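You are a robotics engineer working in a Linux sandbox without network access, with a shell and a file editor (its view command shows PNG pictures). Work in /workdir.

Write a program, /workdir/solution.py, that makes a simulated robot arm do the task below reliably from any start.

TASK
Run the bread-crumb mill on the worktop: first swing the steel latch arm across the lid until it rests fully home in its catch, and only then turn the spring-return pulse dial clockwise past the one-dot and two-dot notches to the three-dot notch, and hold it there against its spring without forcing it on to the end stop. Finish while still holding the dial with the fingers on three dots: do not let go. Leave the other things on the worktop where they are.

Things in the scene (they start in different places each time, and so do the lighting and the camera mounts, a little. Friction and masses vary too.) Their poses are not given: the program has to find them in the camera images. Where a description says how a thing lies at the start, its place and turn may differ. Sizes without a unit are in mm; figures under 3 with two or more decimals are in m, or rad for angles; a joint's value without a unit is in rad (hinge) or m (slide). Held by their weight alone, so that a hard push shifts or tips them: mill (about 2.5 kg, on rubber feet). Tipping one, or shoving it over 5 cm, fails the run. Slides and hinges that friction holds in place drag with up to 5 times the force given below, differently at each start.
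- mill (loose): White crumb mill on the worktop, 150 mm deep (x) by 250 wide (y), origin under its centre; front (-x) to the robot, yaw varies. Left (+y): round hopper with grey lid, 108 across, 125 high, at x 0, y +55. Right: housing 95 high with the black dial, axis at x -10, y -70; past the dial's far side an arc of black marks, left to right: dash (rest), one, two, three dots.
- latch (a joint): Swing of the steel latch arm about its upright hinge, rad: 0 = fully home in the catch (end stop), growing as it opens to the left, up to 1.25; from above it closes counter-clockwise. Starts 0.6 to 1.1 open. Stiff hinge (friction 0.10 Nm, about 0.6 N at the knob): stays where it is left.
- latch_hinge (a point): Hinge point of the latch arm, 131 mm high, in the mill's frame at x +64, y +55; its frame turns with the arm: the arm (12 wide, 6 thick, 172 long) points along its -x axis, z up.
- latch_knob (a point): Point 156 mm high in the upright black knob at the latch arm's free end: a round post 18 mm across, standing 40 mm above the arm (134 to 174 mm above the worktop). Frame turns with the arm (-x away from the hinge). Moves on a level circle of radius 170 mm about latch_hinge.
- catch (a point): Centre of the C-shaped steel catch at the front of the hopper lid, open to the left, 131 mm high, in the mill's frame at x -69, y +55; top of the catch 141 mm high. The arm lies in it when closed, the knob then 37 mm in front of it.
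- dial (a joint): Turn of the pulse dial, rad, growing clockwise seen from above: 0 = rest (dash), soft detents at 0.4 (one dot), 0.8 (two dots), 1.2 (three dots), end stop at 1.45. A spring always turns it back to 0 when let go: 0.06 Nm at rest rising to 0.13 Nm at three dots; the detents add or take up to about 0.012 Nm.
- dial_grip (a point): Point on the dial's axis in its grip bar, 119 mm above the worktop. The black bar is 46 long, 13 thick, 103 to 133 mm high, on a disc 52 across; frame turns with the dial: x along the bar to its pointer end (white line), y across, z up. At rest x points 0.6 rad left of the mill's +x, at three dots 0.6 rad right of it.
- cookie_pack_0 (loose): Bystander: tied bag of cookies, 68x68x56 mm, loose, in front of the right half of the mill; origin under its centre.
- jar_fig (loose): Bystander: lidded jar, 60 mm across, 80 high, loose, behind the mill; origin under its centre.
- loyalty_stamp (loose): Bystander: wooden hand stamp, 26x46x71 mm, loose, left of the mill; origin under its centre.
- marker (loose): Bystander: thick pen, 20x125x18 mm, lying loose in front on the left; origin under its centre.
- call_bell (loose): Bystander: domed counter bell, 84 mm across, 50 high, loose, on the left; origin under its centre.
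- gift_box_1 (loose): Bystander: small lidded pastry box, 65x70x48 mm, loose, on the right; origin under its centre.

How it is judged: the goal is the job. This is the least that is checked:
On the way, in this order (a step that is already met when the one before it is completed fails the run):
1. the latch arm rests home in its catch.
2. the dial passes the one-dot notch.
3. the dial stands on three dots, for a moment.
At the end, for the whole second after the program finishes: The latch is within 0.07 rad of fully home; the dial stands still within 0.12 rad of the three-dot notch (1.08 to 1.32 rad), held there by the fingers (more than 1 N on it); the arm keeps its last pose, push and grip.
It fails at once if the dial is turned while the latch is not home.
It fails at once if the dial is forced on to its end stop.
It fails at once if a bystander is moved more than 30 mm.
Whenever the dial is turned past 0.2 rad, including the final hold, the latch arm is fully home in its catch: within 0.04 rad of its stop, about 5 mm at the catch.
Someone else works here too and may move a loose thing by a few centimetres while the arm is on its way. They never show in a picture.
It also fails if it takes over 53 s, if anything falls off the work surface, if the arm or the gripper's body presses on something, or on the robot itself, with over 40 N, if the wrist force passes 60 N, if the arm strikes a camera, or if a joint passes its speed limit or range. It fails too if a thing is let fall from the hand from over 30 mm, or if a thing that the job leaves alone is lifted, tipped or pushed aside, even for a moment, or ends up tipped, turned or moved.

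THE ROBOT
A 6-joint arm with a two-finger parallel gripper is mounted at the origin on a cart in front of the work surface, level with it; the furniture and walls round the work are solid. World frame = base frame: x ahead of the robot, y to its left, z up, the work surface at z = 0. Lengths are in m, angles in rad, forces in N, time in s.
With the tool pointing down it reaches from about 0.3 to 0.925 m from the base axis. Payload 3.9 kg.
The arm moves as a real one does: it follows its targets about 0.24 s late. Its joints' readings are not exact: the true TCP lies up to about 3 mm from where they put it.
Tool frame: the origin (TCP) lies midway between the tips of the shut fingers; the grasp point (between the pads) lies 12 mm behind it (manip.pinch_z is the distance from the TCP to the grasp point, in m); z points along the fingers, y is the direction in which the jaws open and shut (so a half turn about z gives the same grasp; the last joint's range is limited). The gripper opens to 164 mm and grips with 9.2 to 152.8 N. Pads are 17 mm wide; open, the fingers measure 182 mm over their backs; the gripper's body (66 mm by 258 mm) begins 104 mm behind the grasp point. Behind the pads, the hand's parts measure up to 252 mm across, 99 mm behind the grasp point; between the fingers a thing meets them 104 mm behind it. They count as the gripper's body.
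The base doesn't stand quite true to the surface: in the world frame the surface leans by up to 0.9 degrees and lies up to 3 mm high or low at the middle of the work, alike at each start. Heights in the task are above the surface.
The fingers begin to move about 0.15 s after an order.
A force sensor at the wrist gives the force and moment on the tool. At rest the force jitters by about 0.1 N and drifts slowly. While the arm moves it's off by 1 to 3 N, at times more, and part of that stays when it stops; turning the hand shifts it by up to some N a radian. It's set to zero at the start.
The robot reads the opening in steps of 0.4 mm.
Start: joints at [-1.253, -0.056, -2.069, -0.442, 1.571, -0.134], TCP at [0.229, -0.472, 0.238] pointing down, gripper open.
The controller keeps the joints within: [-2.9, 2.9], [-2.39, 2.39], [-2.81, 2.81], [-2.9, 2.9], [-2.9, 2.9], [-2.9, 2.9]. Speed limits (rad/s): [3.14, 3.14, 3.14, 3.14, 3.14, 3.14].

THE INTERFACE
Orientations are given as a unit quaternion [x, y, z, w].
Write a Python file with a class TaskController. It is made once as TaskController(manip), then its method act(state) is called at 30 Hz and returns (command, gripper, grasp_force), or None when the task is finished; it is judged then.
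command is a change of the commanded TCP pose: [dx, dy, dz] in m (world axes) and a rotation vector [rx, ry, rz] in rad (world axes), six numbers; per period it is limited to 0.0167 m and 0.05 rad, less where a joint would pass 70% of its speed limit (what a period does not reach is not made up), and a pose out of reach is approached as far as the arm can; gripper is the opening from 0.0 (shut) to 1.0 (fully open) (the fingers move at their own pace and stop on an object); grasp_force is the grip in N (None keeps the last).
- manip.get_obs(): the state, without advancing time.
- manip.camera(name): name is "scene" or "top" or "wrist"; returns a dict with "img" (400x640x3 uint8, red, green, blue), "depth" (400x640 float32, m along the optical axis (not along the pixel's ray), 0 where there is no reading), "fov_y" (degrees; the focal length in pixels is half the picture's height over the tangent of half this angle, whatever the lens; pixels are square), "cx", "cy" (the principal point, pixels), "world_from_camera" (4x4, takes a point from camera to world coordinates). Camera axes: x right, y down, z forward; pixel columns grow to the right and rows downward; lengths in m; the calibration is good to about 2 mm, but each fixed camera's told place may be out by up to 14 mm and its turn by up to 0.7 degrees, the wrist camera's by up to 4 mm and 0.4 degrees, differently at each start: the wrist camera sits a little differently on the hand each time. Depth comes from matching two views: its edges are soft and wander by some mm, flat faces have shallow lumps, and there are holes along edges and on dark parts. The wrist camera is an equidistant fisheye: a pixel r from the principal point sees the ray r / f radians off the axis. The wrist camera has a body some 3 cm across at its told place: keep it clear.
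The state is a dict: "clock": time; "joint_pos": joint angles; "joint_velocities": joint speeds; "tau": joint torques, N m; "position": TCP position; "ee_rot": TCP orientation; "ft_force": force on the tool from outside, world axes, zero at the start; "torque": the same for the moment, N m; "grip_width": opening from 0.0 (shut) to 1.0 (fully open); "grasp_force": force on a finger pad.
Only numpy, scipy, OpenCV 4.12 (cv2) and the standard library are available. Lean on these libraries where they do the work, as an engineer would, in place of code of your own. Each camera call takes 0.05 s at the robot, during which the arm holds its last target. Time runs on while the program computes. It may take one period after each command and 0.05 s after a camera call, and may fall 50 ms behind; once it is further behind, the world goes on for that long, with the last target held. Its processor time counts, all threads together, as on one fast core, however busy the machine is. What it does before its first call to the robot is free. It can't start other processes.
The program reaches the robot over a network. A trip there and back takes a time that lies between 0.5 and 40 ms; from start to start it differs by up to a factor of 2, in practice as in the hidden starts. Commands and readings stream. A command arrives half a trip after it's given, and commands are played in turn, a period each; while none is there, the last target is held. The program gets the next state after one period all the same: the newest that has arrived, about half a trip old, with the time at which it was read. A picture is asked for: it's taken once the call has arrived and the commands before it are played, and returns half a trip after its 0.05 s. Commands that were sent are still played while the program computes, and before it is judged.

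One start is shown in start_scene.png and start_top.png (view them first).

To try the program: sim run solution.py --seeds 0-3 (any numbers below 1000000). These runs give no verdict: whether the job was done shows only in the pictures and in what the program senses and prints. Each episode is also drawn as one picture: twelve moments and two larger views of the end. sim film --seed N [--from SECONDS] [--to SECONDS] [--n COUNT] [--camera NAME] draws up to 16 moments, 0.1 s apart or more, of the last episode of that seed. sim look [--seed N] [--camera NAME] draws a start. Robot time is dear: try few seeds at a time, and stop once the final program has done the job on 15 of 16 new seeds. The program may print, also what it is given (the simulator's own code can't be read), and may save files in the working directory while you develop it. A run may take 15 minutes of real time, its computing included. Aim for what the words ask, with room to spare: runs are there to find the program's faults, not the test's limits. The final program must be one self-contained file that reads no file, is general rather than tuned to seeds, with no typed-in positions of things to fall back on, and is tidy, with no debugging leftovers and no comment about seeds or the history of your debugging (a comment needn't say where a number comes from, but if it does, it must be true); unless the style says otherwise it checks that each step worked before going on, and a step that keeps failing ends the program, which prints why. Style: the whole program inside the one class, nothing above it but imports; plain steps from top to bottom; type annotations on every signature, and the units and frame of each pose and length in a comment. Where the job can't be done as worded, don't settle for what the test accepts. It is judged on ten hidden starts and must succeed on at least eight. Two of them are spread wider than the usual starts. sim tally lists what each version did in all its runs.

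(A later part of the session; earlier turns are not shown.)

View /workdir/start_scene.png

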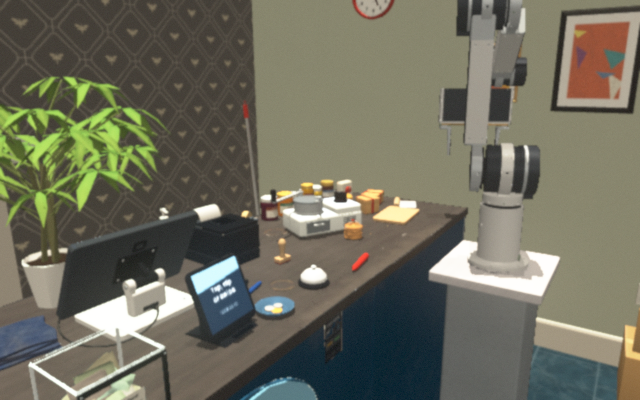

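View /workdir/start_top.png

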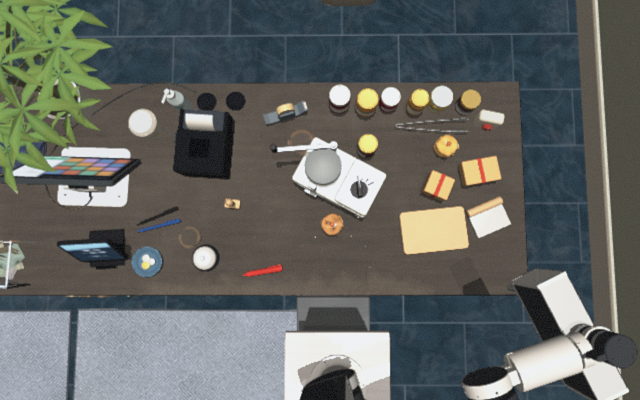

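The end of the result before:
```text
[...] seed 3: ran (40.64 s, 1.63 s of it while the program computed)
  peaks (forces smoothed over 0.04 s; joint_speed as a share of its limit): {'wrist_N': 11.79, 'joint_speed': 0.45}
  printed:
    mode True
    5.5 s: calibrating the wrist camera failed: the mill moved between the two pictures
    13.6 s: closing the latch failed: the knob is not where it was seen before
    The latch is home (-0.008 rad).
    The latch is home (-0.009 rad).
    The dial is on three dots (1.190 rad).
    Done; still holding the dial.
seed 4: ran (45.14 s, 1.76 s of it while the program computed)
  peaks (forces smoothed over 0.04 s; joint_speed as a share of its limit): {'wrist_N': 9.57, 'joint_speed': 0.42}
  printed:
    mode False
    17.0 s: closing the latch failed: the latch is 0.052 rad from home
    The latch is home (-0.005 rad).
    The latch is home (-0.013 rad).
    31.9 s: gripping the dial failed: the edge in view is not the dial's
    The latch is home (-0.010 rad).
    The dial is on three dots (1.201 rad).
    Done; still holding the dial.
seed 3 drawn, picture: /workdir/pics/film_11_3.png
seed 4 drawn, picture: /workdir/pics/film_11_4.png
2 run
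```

```bash
cd /workdir; sim run solution.py --seeds 100-107
```

```text
seed 100: ran (33.06 s, 1.29 s of it while the program computed)
  peaks (forces smoothed over 0.04 s; joint_speed as a share of its limit): {'wrist_N': 6.91, 'joint_speed': 0.46}
  printed:
    The latch is home (-0.007 rad).
    The latch is home (-0.007 rad).
    The dial is on three dots (1.193 rad).
    Done; still holding the dial.
seed 101: ran (31.79 s, 1.23 s of it while the program computed)
  peaks (forces smoothed over 0.04 s; joint_speed as a share of its limit): {'wrist_N': 11.66, 'joint_speed': 0.45}
  printed:
    The latch is home (-0.001 rad).
    The latch is home (-0.003 rad).
    The dial is on three dots (1.167 rad).
    Done; still holding the dial.
seed 102: ran (32.52 s, 1.23 s of it while the program computed)
  peaks (forces smoothed over 0.04 s; joint_speed as a share of its limit): {'wrist_N': 15.51, 'joint_speed': 0.47}
  printed:
    The latch is home (+0.000 rad).
    The latch is home (-0.012 rad).
    The dial is on three dots (1.205 rad).
    Done; still holding the dial.
seed 103: ran (32.88 s, 1.21 s of it while the program computed)
  peaks (forces smoothed over 0.04 s; joint_speed as a share of its limit): {'wrist_N': 11.89, 'joint_speed': 0.47}
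  printed:
    The latch is home (-0.004 rad).
    The latch is home (-0.010 rad).
    The dial is on three dots (1.197 rad).
    Done; still holding the dial.
seed 104: ran (32.03 s, 1.27 s of it while the program computed)
  peaks (forces smoothed over 0.04 s; joint_speed as a share of its limit): {'wrist_N': 8.59, 'joint_speed': 0.45}
  printed:
    The latch is home (-0.006 rad).
    The latch is home (-0.008 rad).
    The dial is on three dots (1.214 rad).
    Done; still holding the dial.
seed 105: ran (32.83 s, 1.27 s of it while the program computed)
  peaks (forces smoothed over 0.04 s; joint_speed as a share of its limit): {'wrist_N': 11.73, 'joint_speed': 0.45}
  printed:
    The latch is home (-0.003 rad).
    The latch is home (-0.011 rad).
    The dial is on three dots (1.193 rad).
    Done; still holding the dial.
seed 106: ran (33.56 s, 1.29 s of it while the program computed)
  peaks (forces smoothed over 0.04 s; joint_speed as a share of its limit): {'wrist_N': 14.97, 'joint_speed': 0.47}
  printed:
    The latch is home (-0.010 rad).
    The latch is home (-0.011 rad).
    The dial is on three dots (1.200 rad).
    Done; still holding the dial.
seed 107: ran (32.8 s, 1.3 s of it while the program computed)
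  peaks (forces smoothed over 0.04 s; joint_speed as a share of its limit): {'wrist_N': 11.84, 'joint_speed': 0.46}
  printed:
    The latch is home (-0.007 rad).
    The latch is home (-0.016 rad).
    The dial is on three dots (1.189 rad).
    Done; still holding the dial.
seed 100 drawn, picture: /workdir/pics/film_19_100.png
seed 101 drawn, picture: /workdir/pics/film_19_101.png
seed 102 drawn, picture: /workdir/pics/film_19_102.png
seed 103 drawn, picture: /workdir/pics/film_19_103.png
seed 104 drawn, picture: /workdir/pics/film_19_104.png
seed 105 drawn, picture: /workdir/pics/film_19_105.png
seed 106 drawn, picture: /workdir/pics/film_19_106.png
seed 107 drawn, picture: /workdir/pics/film_19_107.png
8 run
```

```bash
cd /workdir; cat > ends.py <<'E'
import cv2,glob,sys,numpy as np
t=[]
for f in sorted(glob.glob(sys.argv[1])):
    im=cv2.imread(f); w=cv2.resize(im[835:935,250:385],(405,300),interpolation=cv2.INTER_CUBIC); p=cv2.resize(im[775:1035,770:1120],(405,300))
    cv2.putText(w,f[-7:-4],(5,25),0,.8,(0,255,255),2); t.append(np.hstack([w,p]))
cv2.imwrite('m.png',np.vstack([np.hstack(t[i:i+2]) for i in range(0,len(t),2)]))
E
python3 ends.py 'pics/film_19_*.png'
```

View /workdir/m.png

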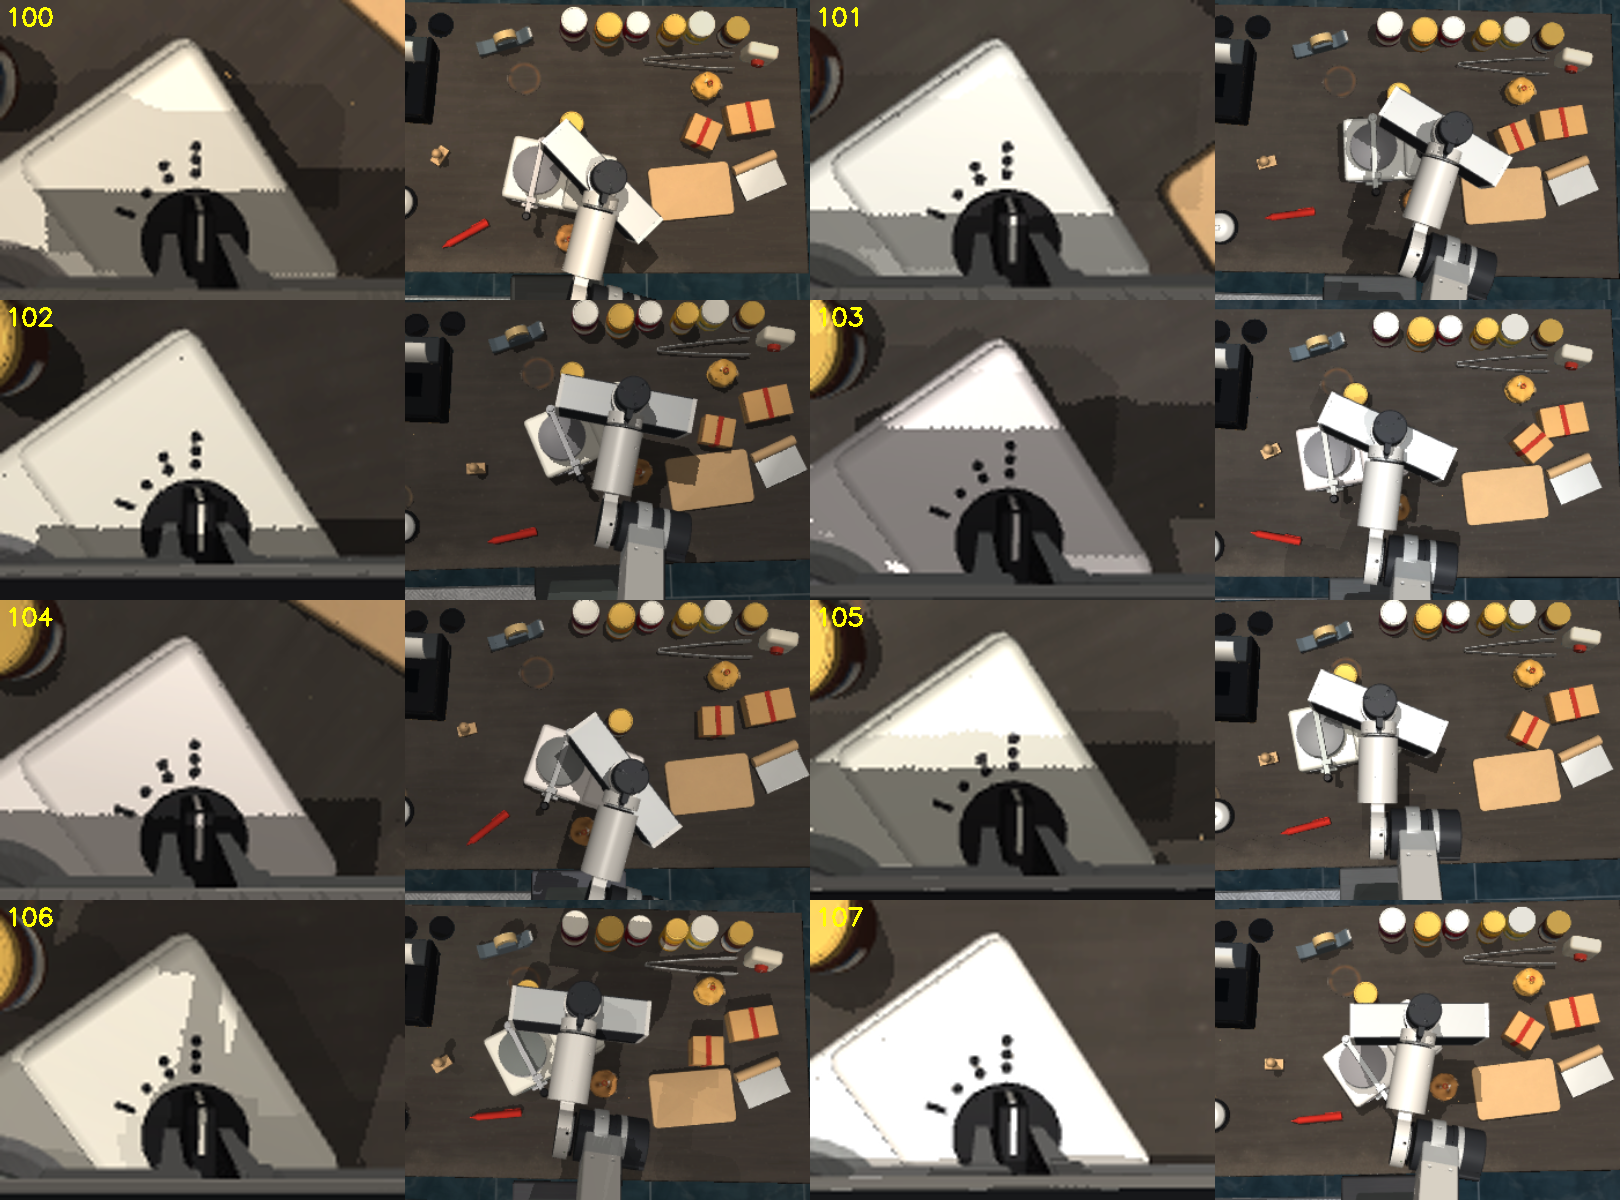

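```bash
cd /workdir; sim run solution.py --seeds 108-115 | tee out.txt; python3 ends.py "$(grep -o 'pics/film_[0-9]*_' out.txt | head -1)*.png"; sim tally
```

View /workdir/m.png

```text
seed 108: ran (31.87 s, 1.48 s of it while the program computed)
  peaks (forces smoothed over 0.04 s; joint_speed as a share of its limit): {'wrist_N': 11.51, 'joint_speed': 0.46}
  printed:
    The latch is home (-0.002 rad).
    The latch is home (-0.008 rad).
    The dial is on three dots (1.193 rad).
    Done; still holding the dial.
seed 109: ran (32.47 s, 1.32 s of it while the program computed)
  peaks (forces smoothed over 0.04 s; joint_speed as a share of its limit): {'wrist_N': 7.4, 'joint_speed': 0.45}
  printed:
    The latch is home (-0.006 rad).
    The latch is home (-0.009 rad).
    The dial is on three dots (1.194 rad).
    Done; still holding the dial.
seed 110: ran (31.89 s, 1.38 s of it while the program computed)
  peaks (forces smoothed over 0.04 s; joint_speed as a share of its limit): {'wrist_N': 13.75, 'joint_speed': 0.46}
  printed:
    The latch is home (-0.005 rad).
    The latch is home (-0.013 rad).
    The dial is on three dots (1.195 rad).
    Done; still holding the dial.
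seed 111: ran (31.66 s, 1.12 s of it while the program computed)
  peaks (forces smoothed over 0.04 s; joint_speed as a share of its limit): {'wrist_N': 6.68, 'joint_speed': 0.42}
  printed:
    The latch is home (-0.006 rad).
    The latch is home (-0.012 rad).
    The dial is on three dots (1.204 rad).
    Done; still holding the dial.
seed 112: ran (32.52 s, 1.06 s of it while the program computed)
  peaks (forces smoothed over 0.04 s; joint_speed as a share of its limit): {'wrist_N': 11.86, 'joint_speed': 0.43}
  printed:
    The latch is home (-0.010 rad).
    The latch is home (-0.012 rad).
    The dial is on three dots (1.198 rad).
    Done; still holding the dial.
seed 113: ran (32.82 s, 1.02 s of it while the program computed)
  peaks (forces smoothed over 0.04 s; joint_speed as a share of its limit): {'wrist_N': 8.73, 'joint_speed': 0.46}
  printed:
    The latch is home (-0.011 rad).
    The latch is home (-0.017 rad).
    The dial is on three dots (1.199 rad).
    Done; still holding the dial.
seed 114: ran (31.97 s, 1.05 s of it while the program computed)
  peaks (forces smoothed over 0.04 s; joint_speed as a share of its limit): {'wrist_N': 15.79, 'joint_speed': 0.47}
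  printed:
    The latch is home (-0.008 rad).
    The latch is home (-0.011 rad).
    The dial is on three dots (1.195 rad).
    Done; still holding the dial.
seed 115: ran (31.29 s, 1.08 s of it while the program computed)
  peaks (forces smoothed over 0.04 s; joint_speed as a share of its limit): {'wrist_N': 15.08, 'joint_speed': 0.43}
  printed:
    The latch is home (-0.009 rad).
    The latch is home (-0.013 rad).
    The dial is on three dots (1.198 rad).
    Done; still holding the dial.
seed 108 drawn, picture: /workdir/pics/film_27_108.png
seed 109 drawn, picture: /workdir/pics/film_27_109.png
seed 110 drawn, picture: /workdir/pics/film_27_110.png
seed 111 drawn, picture: /workdir/pics/film_27_111.png
seed 112 drawn, picture: /workdir/pics/film_27_112.png
seed 113 drawn, picture: /workdir/pics/film_27_113.png
seed 114 drawn, picture: /workdir/pics/film_27_114.png
seed 115 drawn, picture: /workdir/pics/film_27_115.png
8 run
version 1, probe0.py: 1 runs, on seeds 0; peak wrist force 0 N, highest fall 0 mm, largest shift of a thing to be left alone 0 mm
version 2, probe1.py: 2 runs, on seeds 0-1; peak wrist force 1 N, highest fall 0 mm, largest shift of a thing to be left alone 0 mm
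version 3, dbg.py: 2 runs, on seeds 0-1; peak wrist force 14 N, highest fall 0 mm, largest shift of a thing to be left alone 0 mm
version 4, dbg.py: 4 runs, on seeds 2-5; peak wrist force 11 N, highest fall 0 mm, largest shift of a thing to be left alone 0 mm
version 5, inj.py: 2 runs, on seeds 3-4; peak wrist force 12 N, highest fall 0 mm, largest shift of a thing to be left alone 0 mm
version 6, solution.py as it stands: 16 runs, on seeds 100-115; peak wrist force 16 N, highest fall 0 mm, largest shift of a thing to be left alone 0 mm
```

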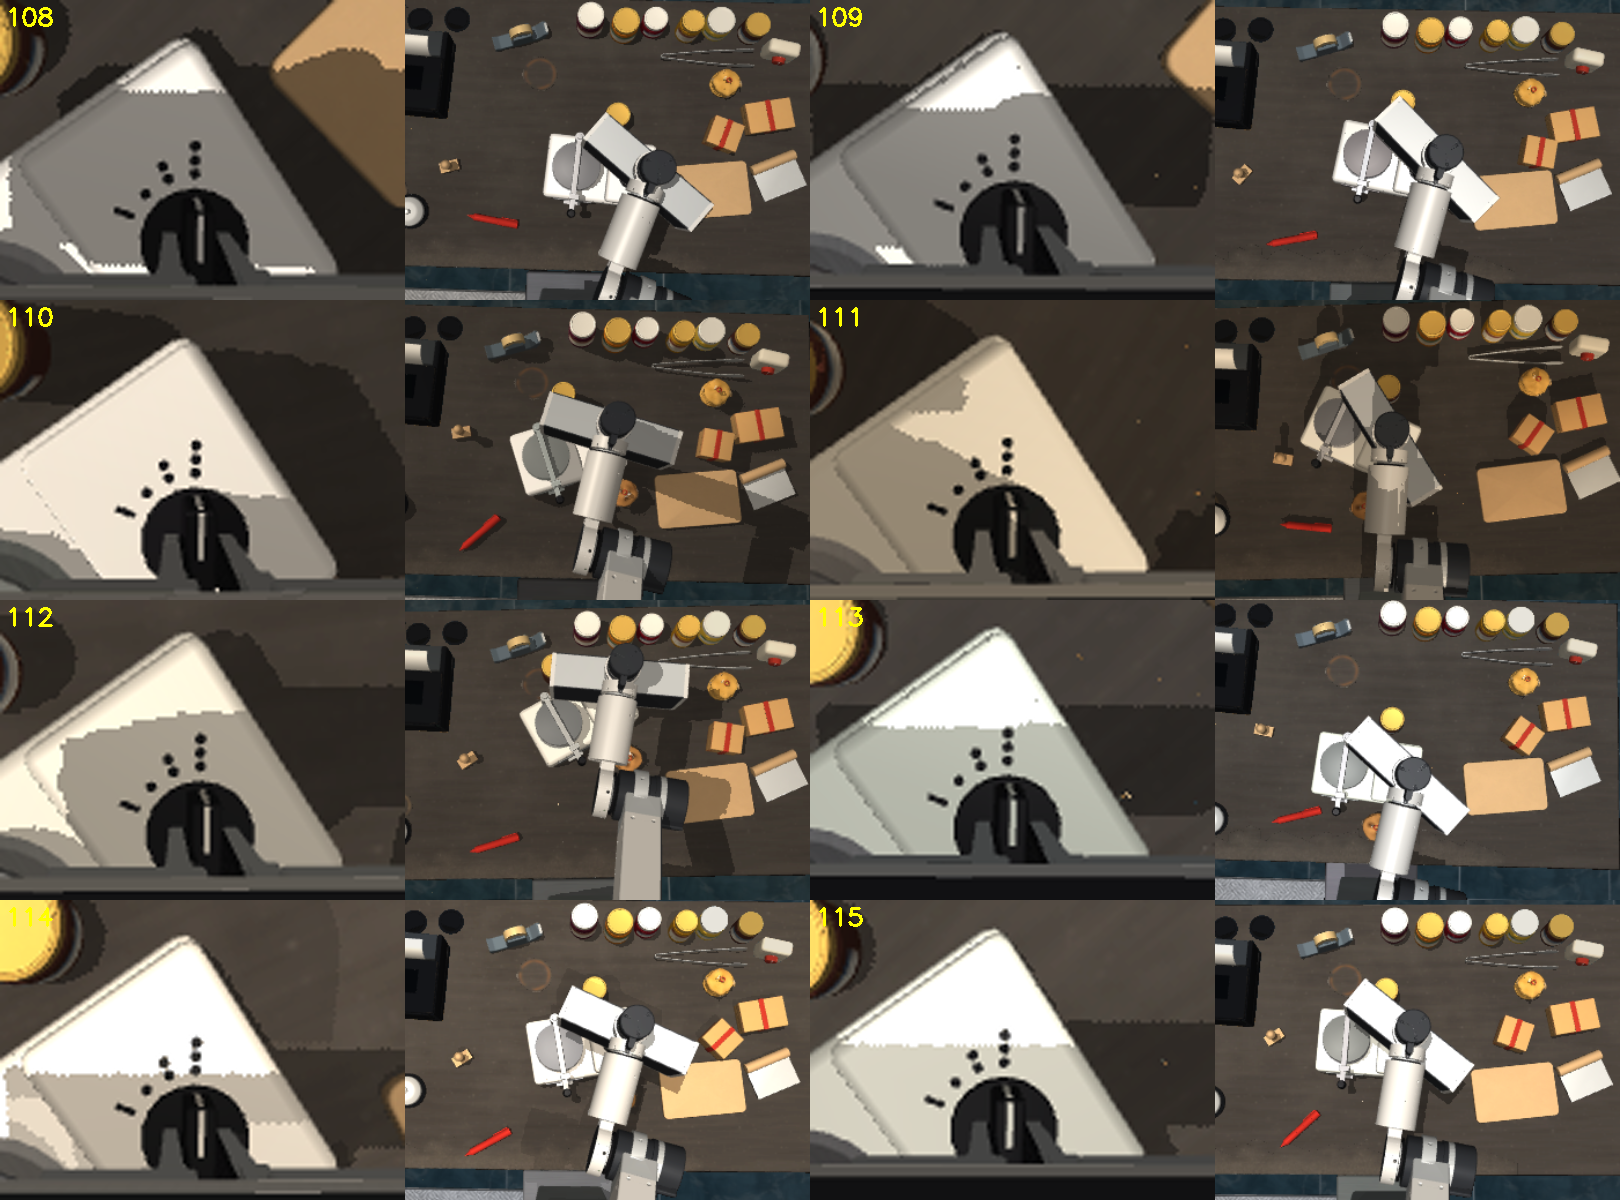

